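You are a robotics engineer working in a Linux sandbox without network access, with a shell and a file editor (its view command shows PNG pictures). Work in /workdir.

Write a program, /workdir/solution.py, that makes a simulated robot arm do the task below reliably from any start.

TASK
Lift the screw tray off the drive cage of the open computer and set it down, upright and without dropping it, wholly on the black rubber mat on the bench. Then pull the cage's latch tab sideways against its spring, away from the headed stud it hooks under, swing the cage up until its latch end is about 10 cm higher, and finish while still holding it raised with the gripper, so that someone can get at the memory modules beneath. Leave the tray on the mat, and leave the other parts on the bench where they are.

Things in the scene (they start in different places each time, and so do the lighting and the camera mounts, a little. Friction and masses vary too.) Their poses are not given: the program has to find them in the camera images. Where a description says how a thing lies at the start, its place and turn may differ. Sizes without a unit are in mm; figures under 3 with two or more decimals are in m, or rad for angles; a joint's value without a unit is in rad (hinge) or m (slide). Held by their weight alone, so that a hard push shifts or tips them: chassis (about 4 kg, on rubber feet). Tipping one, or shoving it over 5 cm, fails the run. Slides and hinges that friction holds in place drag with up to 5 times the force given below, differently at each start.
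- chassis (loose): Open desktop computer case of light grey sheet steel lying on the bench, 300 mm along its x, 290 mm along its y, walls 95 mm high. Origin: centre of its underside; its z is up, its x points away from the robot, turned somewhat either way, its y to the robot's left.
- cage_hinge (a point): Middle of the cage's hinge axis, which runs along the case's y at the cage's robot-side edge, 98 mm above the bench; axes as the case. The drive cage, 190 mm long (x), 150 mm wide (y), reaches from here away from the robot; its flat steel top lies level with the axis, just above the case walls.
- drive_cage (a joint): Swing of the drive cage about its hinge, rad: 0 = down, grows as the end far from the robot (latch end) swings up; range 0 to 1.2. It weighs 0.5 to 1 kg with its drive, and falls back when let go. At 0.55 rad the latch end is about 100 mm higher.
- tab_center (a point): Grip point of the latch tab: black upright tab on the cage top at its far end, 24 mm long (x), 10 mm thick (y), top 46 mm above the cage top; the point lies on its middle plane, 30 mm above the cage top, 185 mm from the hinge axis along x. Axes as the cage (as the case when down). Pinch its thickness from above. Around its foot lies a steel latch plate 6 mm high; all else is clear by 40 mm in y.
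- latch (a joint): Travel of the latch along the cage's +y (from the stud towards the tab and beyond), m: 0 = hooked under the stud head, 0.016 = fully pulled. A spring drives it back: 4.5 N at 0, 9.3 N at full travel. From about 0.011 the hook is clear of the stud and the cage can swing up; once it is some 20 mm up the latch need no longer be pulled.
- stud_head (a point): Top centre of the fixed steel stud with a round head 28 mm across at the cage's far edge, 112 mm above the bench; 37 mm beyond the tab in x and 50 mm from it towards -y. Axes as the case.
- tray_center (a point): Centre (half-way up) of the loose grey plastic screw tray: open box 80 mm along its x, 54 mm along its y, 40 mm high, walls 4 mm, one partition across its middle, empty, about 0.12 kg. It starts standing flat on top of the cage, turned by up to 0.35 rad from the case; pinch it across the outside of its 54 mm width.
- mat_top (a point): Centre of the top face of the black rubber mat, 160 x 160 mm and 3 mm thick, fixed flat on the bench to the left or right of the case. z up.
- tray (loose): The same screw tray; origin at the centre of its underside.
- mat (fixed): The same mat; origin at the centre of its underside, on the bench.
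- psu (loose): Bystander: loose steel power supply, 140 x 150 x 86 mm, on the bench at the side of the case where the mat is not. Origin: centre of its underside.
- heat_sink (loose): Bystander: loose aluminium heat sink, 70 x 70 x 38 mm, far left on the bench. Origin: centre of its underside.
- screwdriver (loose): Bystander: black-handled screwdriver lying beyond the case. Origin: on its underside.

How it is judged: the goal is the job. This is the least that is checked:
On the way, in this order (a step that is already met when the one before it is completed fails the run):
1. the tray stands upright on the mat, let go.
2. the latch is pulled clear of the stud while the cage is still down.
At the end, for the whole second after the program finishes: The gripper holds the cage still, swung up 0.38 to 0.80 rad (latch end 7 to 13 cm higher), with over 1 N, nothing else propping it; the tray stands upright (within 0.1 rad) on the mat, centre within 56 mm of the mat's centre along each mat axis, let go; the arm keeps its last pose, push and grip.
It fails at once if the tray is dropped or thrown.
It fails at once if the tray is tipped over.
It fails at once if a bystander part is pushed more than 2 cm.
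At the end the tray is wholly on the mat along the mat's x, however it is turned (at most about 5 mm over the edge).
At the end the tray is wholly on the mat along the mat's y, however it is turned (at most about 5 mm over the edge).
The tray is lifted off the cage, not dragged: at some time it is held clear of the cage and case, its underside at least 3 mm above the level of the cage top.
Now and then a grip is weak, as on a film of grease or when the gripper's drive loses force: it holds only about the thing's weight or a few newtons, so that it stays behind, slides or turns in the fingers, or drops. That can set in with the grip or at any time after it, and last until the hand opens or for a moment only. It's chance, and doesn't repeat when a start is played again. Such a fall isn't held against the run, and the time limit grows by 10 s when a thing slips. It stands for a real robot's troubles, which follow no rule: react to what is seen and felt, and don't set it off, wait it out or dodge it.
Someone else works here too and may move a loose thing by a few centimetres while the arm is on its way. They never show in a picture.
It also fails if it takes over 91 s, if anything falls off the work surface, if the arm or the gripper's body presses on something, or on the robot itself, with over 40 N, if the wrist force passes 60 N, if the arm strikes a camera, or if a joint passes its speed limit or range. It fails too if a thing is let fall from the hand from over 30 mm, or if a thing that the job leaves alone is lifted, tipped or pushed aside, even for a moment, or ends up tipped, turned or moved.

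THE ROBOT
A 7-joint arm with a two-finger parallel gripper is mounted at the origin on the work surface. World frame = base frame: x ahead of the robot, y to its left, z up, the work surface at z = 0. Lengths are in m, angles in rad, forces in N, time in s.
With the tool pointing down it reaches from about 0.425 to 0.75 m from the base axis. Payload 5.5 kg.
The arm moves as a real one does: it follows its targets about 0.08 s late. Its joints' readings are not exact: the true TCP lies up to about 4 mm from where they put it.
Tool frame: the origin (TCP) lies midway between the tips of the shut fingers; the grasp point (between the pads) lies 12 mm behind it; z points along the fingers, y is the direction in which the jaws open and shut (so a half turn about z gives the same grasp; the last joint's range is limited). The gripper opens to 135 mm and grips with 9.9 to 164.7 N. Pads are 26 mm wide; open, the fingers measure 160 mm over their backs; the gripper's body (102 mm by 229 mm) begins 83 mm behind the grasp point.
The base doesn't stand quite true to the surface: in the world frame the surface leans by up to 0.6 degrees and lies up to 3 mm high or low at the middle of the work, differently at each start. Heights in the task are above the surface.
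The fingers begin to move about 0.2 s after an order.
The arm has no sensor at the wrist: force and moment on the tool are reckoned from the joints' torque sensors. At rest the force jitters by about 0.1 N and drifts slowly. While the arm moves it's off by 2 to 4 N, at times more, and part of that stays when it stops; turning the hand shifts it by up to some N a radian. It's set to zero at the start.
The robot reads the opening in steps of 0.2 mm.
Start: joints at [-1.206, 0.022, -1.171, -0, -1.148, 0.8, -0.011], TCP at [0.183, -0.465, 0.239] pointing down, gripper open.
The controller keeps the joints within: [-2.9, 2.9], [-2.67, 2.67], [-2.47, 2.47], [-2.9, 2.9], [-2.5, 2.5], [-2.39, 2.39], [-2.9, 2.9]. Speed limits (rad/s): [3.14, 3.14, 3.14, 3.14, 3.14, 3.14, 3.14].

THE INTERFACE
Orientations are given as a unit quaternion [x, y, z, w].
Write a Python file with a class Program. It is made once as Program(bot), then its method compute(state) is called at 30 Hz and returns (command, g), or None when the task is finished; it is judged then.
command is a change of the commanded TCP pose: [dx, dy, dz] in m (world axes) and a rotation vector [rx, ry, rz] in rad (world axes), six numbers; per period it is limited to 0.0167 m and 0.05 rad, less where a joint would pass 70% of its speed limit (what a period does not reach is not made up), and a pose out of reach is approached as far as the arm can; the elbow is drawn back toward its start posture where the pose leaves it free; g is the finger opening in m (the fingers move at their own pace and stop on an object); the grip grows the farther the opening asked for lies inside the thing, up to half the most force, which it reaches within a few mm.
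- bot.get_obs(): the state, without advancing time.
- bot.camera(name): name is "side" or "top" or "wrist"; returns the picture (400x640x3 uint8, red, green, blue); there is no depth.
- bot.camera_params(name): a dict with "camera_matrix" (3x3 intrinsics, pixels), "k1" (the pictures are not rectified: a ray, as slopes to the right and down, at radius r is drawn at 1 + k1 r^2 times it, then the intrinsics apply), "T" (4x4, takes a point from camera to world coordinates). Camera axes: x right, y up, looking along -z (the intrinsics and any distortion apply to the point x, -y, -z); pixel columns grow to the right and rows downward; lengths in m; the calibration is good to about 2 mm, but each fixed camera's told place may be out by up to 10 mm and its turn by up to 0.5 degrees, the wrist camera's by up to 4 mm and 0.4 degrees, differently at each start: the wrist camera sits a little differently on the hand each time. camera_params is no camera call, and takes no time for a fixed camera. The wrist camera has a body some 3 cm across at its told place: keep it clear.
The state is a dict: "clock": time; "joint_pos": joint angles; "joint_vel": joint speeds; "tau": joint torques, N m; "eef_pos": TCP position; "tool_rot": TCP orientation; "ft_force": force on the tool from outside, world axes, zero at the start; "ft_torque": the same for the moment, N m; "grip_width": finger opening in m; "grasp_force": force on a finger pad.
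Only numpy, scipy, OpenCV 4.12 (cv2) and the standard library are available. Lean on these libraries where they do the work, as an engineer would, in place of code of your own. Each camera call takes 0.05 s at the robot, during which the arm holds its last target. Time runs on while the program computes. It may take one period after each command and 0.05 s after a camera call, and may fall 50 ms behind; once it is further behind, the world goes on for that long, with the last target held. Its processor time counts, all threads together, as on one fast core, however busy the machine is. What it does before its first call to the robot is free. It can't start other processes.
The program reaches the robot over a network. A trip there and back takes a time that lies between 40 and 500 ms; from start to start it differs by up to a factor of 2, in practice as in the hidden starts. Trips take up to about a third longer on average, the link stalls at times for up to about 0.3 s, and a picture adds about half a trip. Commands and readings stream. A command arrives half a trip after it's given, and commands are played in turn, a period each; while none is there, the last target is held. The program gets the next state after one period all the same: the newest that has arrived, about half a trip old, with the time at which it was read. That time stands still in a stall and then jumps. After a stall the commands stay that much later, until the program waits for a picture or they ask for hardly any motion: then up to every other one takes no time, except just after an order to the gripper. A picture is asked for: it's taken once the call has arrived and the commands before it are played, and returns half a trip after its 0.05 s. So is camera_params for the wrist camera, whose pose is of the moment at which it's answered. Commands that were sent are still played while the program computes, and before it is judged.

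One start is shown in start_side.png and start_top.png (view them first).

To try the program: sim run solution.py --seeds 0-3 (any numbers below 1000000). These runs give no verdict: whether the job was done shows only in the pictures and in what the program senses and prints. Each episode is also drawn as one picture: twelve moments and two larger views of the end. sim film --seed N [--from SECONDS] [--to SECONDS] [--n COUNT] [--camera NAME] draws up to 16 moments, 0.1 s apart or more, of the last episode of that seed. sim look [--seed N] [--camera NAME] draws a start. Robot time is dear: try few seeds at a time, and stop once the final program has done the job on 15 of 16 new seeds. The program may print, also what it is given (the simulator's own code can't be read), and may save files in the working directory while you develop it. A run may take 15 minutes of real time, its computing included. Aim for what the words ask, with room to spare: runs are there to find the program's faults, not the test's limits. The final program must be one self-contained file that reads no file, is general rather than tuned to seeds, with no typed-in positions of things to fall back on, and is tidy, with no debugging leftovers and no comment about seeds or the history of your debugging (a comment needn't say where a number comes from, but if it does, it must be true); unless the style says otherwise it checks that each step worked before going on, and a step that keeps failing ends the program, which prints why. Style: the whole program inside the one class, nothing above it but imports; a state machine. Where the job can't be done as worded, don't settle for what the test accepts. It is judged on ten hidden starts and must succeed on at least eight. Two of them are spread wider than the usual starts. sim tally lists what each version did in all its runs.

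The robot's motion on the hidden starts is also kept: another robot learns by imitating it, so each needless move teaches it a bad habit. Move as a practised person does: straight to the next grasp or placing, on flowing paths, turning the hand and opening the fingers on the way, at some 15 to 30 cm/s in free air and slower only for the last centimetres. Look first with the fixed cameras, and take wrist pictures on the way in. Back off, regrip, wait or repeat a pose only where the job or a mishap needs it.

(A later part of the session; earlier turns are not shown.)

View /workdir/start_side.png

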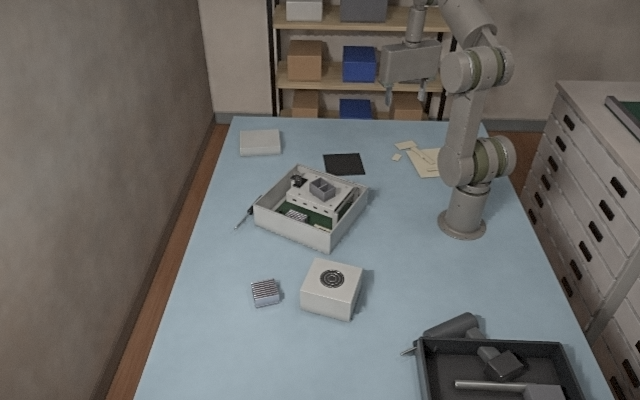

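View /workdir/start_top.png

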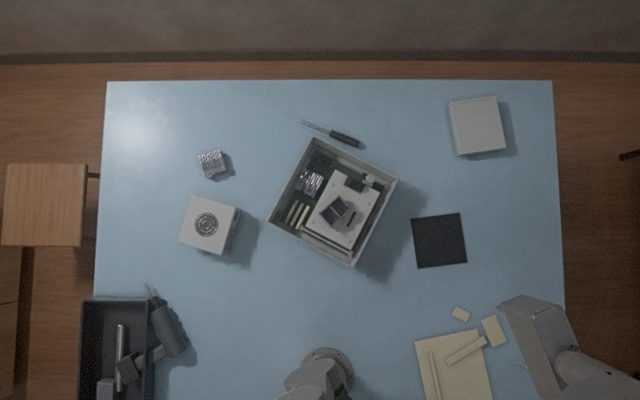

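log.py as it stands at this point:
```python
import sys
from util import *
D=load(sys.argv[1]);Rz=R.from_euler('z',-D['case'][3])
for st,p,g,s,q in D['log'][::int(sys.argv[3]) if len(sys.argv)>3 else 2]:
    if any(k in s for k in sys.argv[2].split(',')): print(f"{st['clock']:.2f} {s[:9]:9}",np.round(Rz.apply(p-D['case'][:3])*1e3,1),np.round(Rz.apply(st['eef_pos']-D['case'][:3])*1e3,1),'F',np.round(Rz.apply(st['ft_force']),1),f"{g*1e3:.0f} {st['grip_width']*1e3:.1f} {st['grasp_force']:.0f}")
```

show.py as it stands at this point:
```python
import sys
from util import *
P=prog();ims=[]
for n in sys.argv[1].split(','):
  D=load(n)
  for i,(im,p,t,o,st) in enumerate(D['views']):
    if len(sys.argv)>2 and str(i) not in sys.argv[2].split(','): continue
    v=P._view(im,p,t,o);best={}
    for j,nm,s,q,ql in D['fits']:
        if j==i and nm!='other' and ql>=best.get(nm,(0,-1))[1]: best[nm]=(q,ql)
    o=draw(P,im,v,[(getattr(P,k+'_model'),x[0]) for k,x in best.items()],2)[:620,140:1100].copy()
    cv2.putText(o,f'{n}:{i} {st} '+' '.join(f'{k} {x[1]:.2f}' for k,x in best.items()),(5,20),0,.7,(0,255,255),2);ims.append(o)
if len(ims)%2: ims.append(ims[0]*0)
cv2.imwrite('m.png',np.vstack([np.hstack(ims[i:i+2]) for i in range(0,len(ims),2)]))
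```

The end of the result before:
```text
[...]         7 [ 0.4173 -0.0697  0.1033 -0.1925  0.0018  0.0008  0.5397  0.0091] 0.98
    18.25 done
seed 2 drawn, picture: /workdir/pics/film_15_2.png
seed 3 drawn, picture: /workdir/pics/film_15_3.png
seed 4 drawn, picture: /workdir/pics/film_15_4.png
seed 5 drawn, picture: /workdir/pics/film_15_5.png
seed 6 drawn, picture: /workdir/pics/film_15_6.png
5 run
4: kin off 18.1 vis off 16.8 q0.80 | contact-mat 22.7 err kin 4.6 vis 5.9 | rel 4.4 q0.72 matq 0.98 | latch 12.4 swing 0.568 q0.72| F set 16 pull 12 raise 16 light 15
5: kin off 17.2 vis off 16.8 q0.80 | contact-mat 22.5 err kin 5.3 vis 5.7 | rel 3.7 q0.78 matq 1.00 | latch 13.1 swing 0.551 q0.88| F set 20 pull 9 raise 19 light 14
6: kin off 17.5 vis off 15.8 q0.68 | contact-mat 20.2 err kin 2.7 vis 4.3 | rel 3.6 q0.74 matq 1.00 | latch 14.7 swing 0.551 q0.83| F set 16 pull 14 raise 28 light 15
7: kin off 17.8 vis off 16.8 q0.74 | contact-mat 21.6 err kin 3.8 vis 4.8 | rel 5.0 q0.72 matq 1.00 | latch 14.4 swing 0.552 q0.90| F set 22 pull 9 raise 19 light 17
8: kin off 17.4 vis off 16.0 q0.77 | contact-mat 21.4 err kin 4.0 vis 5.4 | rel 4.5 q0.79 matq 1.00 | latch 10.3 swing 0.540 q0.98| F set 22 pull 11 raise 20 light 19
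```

View /workdir/pics/film_15_6.png

```bash
cd /workdir; python3 log.py 6 set,release,pull,raise 2; python3 log.py 8 pull 3;  python3 show.py 8,4 2,5
```

View /workdir/m.png

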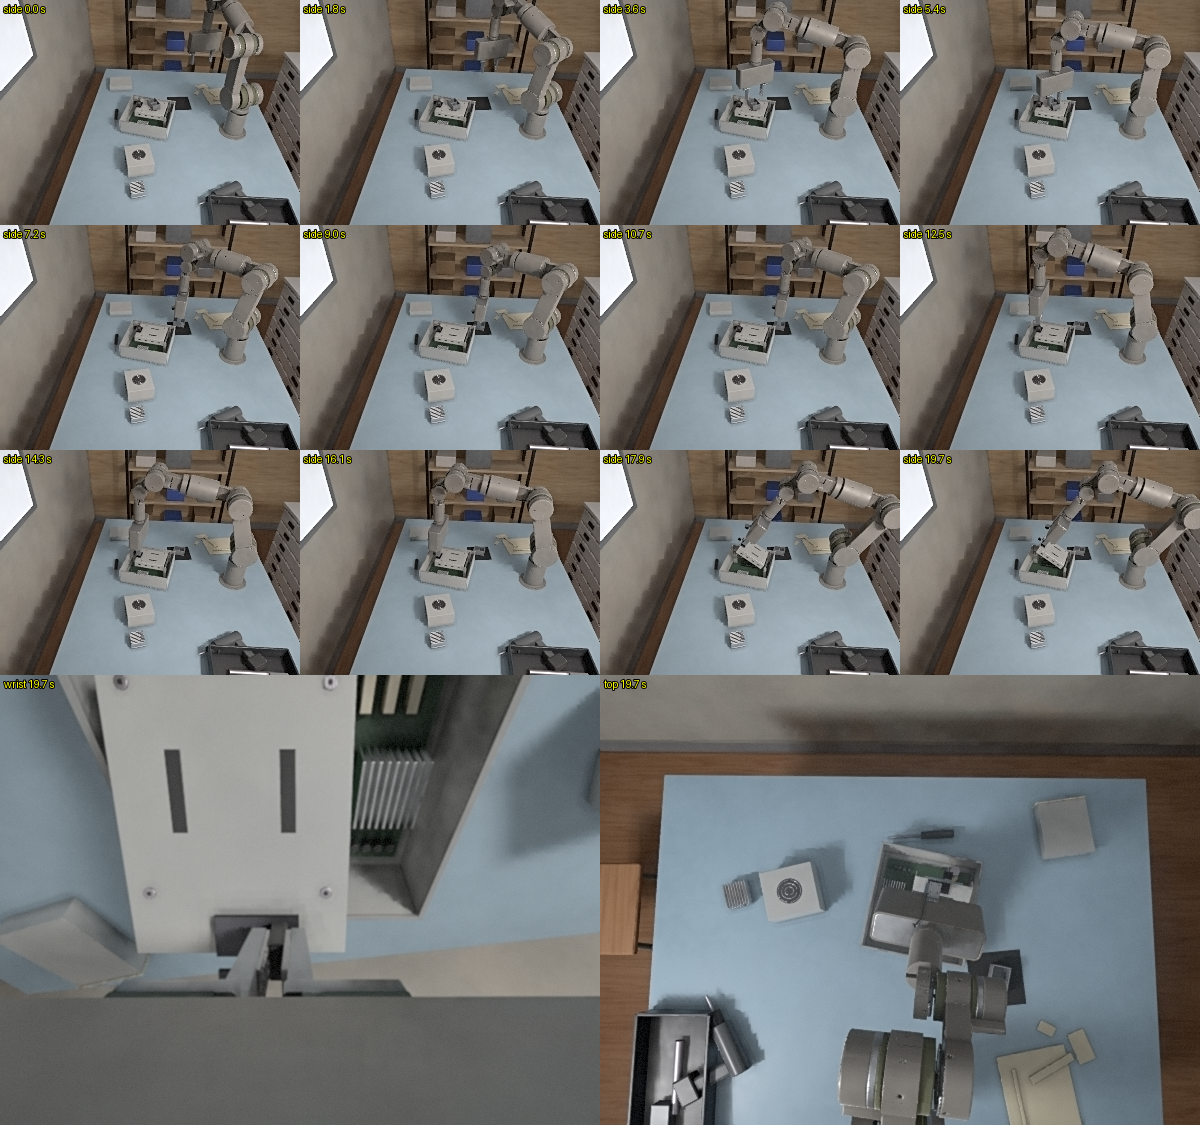

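```text
7.96 set_down_ [-43.4 345.8 -51.3] [-42.6 343.  -22.6] F [ 4.4  1.1 -2.8] 46 53.6 82
8.02 set_down_ [-43.4 345.8 -51.3] [-42.5 343.1 -32.7] F [ 3.7  0.  -1.2] 46 53.6 82
8.47 set_down_ [-43.4 345.7 -51.6] [-43.4 345.7 -50.1] F [ 5.4  1.3 -0.9] 54 53.6 82
8.53 set_down_ [-43.3 345.3 -53.5] [-43.6 345.8 -50.3] F [ 5.7  1.2 -1.2] 54 53.6 82
8.59 set_down_ [-43.3 344.1 -58.6] [-43.6 345.8 -50.4] F [ 5.8  0.8 -1.3] 54 53.6 82
8.63 set_down_ [-43.2 342.5 -65.6] [-43.7 345.8 -50.5] F [ 5.8  0.4 -1.1] 54 53.6 82
8.75 set_down_ [-43.2 341.7 -71. ] [-43.7 345.8 -50.7] F [ 5.6  0.  -1.2] 54 53.6 82
8.83 set_down_ [-43.1 341.5 -73.5] [-43.7 345.8 -51.9] F [ 5.1 -1.7 -0.6] 54 53.6 82
8.90 set_down_ [-43.1 341.5 -74.5] [-44.  345.6 -54.9] F [ 5.9 -0.5  1.2] 54 53.8 37
8.96 set_down_ [-43.1 341.5 -75. ] [-44.4 345.2 -59. ] F [ 5.3 -0.7  1. ] 54 54.0 15
9.03 set_down_ [-43.1 341.5 -75.5] [-45.1 344.4 -66. ] F [ 4.2 -0.7 -1.7] 54 54.0 15
9.09 set_down_ [-43.1 341.5 -75.6] [-45.2 343.6 -70.6] F [ 4.6 -1.2 -1.3] 54 54.0 15
9.15 set_down_ [-43.1 341.5 -75.7] [-45.2 343.  -73.1] F [5.  1.  0.4] 54 54.0 15
9.22 set_down_ [-43.1 341.5 -76.1] [-44.8 342.6 -74.2] F [4.4 1.2 1.2] 54 54.0 15
9.29 set_down_ [-43.1 341.5 -76.4] [-44.2 342.4 -74.7] F [3.8 0.  0.4] 54 54.0 15
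9.37 set_down_ [-43.1 341.5 -76.7] [-43.9 342.2 -74.9] F [3.5 0.2 0.4] 54 54.0 15
9.42 set_down_ [-43.1 341.5 -77.1] [-43.7 342.  -75. ] F [3.2 0.4 0.7] 54 54.0 15
9.47 set_down_ [-43.1 341.5 -77.4] [-43.6 341.8 -75.1] F [ 3.7 -0.   1.2] 54 54.0 15
9.54 set_down_ [-43.1 341.5 -77.7] [-43.6 341.7 -75.2] F [3.5 0.1 1. ] 54 54.0 15
9.62 set_down_ [-43.1 341.5 -78.1] [-43.6 341.5 -75.5] F [ 3.8 -0.5  0.8] 54 54.0 15
9.67 set_down_ [-43.1 341.5 -78.4] [-43.6 341.5 -75.6] F [ 4.2 -0.7  0.9] 54 54.0 15
9.71 set_down_ [-43.1 341.5 -78.7] [-43.3 341.7 -75.9] F [ 4.3 -0.8  0.2] 54 54.0 15
9.78 set_down_ [-43.1 341.5 -79.1] [-43.2 341.7 -76.6] F [ 4.5 -0.7 -0.5] 54 54.0 15
9.89 set_down_ [-43.1 341.5 -79.4] [-43.4 341.5 -77.3] F [ 4.8 -1.4 -0. ] 54 54.0 15
9.96 set_down_ [-43.1 341.5 -79.7] [-43.4 341.5 -77.6] F [ 5.  -1.1 -0.1] 54 54.0 15
10.03 set_down_ [-43.1 341.5 -80.1] [-43.4 341.5 -77.9] F [ 4.6 -0.9 -0.2] 54 54.0 15
10.09 set_down_ [-43.1 341.5 -80.4] [-43.4 341.5 -78.2] F [ 4.8 -0.5 -0.5] 54 54.0 15
10.16 set_down_ [-43.1 341.5 -80.7] [-43.4 341.5 -78.4] F [ 4.3 -0.6 -0. ] 54 54.0 15
10.22 set_down_ [-43.1 341.5 -81.1] [-43.4 341.5 -78.7] F [ 4.6 -0.1 -0. ] 54 54.0 15
10.27 set_down_ [-43.1 341.5 -81.4] [-43.4 341.5 -78.9] F [ 4.1 -0.4  0. ] 54 54.0 15
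10.32 set_down_ [-43.1 341.5 -81.7] [-43.3 341.4 -79.2] F [3.1 0.5 2.4] 54 54.0 15
10.37 release_t [-43.1 341.5 -81.7] [-43.2 341.4 -79.2] F [1.5 1.3 5.1] 84 54.0 15
10.47 release_t [-43.1 341.5 -81.7] [-43.2 341.4 -79.3] F [-1.   1.3 12.3] 84 54.0 15
10.54 release_t [-43.1 341.5 -81.7] [-43.2 341.4 -79.3] F [-1.4  1.3 13.6] 84 54.0 14
10.62 release_t [-43.1 341.5 -81.7] [-43.1 341.4 -79.5] F [-0.5  2.  13.5] 84 54.0 14
10.68 release_t [-43.1 341.5 -81.7] [-43.  341.5 -79.6] F [-0.7  2.  15.2] 84 54.0 14
15.28 pull_latc [185.   22.2  15.6] [185.1  20.8  16.3] F [ 5.1 -0.9  0. ] 11 50.0 0
15.36 pull_latc [185.   23.6  15.6] [185.2  20.8  16.3] F [ 4.9 -0.7  0.4] 11 43.1 0
15.43 pull_latc [185.   25.9  15.6] [185.2  20.8  16.3] F [ 4.8 -0.5  0.7] 11 31.3 0
15.49 pull_latc [185.   28.2  15.6] [185.3  20.9  16.3] F [ 4.9 -1.   0.3] 11 18.3 0
15.55 pull_latc [185.   30.5  15.6] [185.3  21.3  16.3] F [ 5.2 -1.8  0.7] 11 13.0 1
15.62 pull_latc [185.   32.8  15.6] [185.3  21.5  16.3] F [ 5.5 -6.4  0.7] 11 11.1 2
15.68 pull_latc [185.   34.8  15.6] [185.3  22.3  16.3] F [ 5.9 -6.9  0.8] 11 10.9 3
15.73 pull_latc [185.   35.4  15.6] [185.2  23.9  16.3] F [ 7.7 -7.   0.2] 2 10.7 3
15.82 pull_latc [185.   35.5  15.6] [185.3  27.   16.3] F [ 5.7 -8.3  1. ] 2 10.7 3
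15.89 pull_latc [185.   35.5  15.6] [185.2  29.3  16.3] F [ 9.5 -9.   3.6] 2 10.7 4
16.42 raise_cag [185.   35.5  15.6] [185.1  34.2  15.7] F [ 7.  -9.9  8.6] 2 9.7 82
16.48 raise_cag [185.   35.5  16. ] [185.1  34.2  15.7] F [ 7.  -9.9  8.6] 2 9.7 82
16.54 raise_cag [184.9  35.5  16.9] [185.1  34.2  15.7] F [ 7.1 -9.8  8.6] 2 9.7 82
16.62 raise_cag [184.8  35.5  18.5] [185.1  34.2  15.7] F [ 7.  -9.8  8.6] 2 9.7 82
16.66 raise_cag [184.5  35.5  21. ] [185.1  34.2  15.7] F [ 7.  -9.8  8.6] 2 9.7 82
16.73 raise_cag [184.1  35.5  24.3] [185.1  34.2  15.7] F [ 7.1 -9.8  8.6] 2 9.7 82
16.81 raise_cag [183.5  35.5  28.5] [185.2  34.2  15.6] F [  0.3 -10.   13.5] 2 9.7 82
16.87 raise_cag [182.7  35.4  33.4] [185.2  34.2  15.6] F [ -2.9 -10.2  18.9] 2 9.7 82
16.92 raise_cag [181.5  35.4  39.1] [185.2  34.3  15.6] F [ -2.5 -10.6  11.1] 2 9.7 82
17.00 raise_cag [180.1  35.4  45.4] [185.   35.   16.1] F [  2.4 -10.3  -3. ] 2 9.7 82
17.08 raise_cag [178.2  35.4  52.1] [184.7  35.8  19.1] F [ 5.2 -8.2 -1.7] 2 9.7 82
17.14 raise_cag [176.1  34.5  59.1] [184.3  36.   22.7] F [  4.8 -13.5  -1.7] 2 9.7 82
17.21 raise_cag [173.5  33.6  66.1] [183.6  36.   27.8] F [  6.3 -13.4  -2.3] 2 9.7 82
17.27 raise_cag [170.7  32.7  73. ] [182.6  36.   33.5] F [  6.3 -11.2  -3.6] 2 9.7 82
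17.34 raise_cag [167.8  31.9  79.7] [181.4  36.   39.9] F [  6.9 -10.6  -2.5] 2 9.7 82
17.40 raise_cag [164.7  31.   85.9] [179.9  36.   45.9] F [  8.4 -11.1  -3.2] 2 9.7 82
17.48 raise_cag [161.6  30.2  91.6] [177.7  35.8  53.9] F [ 8.  -8.8 -3.2] 2 9.7 82
17.54 raise_cag [158.6  29.8  96.6] [175.3  35.1  61.1] F [ 6.5 -8.5 -2.6] 2 9.7 82
17.61 raise_cag [156.   29.8 100.8] [172.7  34.3  68.3] F [ 4.2 -7.8 -2.1] 2 9.7 82
17.67 raise_cag [153.6  29.8 104.4] [170.7  33.7  72.9] F [ 9.  -8.7 -4.1] 2 9.7 82
17.73 raise_cag [151.7  29.8 107.1] [168.2  33.2  78.4] F [ 7.2 -9.4 -3.8] 2 9.7 82
17.78 raise_cag [150.3  29.8 109.1] [166.   32.6  83. ] F [ 6.8 -8.  -2.9] 2 9.7 82
17.88 raise_cag [149.3  29.8 110.4] [161.8  31.8  90.7] F [ 6.  -8.4 -2.9] 2 9.7 82
17.95 raise_cag [148.8  29.8 111.2] [158.7  31.7  96. ] F [ 6.9 -7.3 -3. ] 2 9.7 82
18.01 raise_cag [148.6  29.8 111.4] [156.5  31.7  99.5] F [ 7.  -9.8 -3.7] 2 9.7 82
18.07 raise_cag [148.5  29.8 111.5] [154.4  31.7 102.7] F [ 6.4 -8.6 -2.9] 2 9.7 82
18.14 raise_cag [148.5  29.8 111.5] [152.8  31.6 105.1] F [ 8.  -8.9 -2.7] 2 9.7 82
13.90 pull_latc [185.   22.   15.7] [185.2  21.6  16.3] F [-3.4 -2.   1.3] 11 50.0 0
13.99 pull_latc [185.   23.6  15.7] [185.3  21.6  16.3] F [-3.5 -1.9  1. ] 11 40.5 0
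14.09 pull_latc [185.   27.   15.7] [185.4  21.6  16.3] F [-3.6 -1.8  0.8] 11 21.6 0
14.19 pull_latc [185.   30.5  15.7] [185.5  21.5  16.3] F [-3.7 -6.4  1.3] 11 11.9 2
14.30 pull_latc [185.   33.9  15.7] [185.5  21.4  16.3] F [-3.7 -6.3  1.3] 11 10.7 2
14.38 pull_latc [185.   35.5  15.7] [185.5  22.   16.3] F [-2.8 -7.1  1.5] 2 10.7 3
14.48 pull_latc [185.   35.5  15.7] [185.5  24.5  16.3] F [-1.1 -8.1  1.3] 2 10.7 3
15.13 pull_latc [185.   35.7  15.7] [185.5  30.1  16.3] F [ -1.  -10.    2.2] 2 9.7 82
15.22 pull_latc [185.   38.1  15.7] [185.5  30.1  16.3] F [ -1.1 -10.    2.3] 2 9.7 82
15.34 pull_latc [185.   39.2  15.7] [185.5  30.1  16.3] F [ -1.1 -10.1   2.3] 2 9.7 82
15.44 pull_latc [185.   39.2  15.7] [185.5  30.1  16.3] F [ -1.  -10.8   2.2] 2 9.7 82
```

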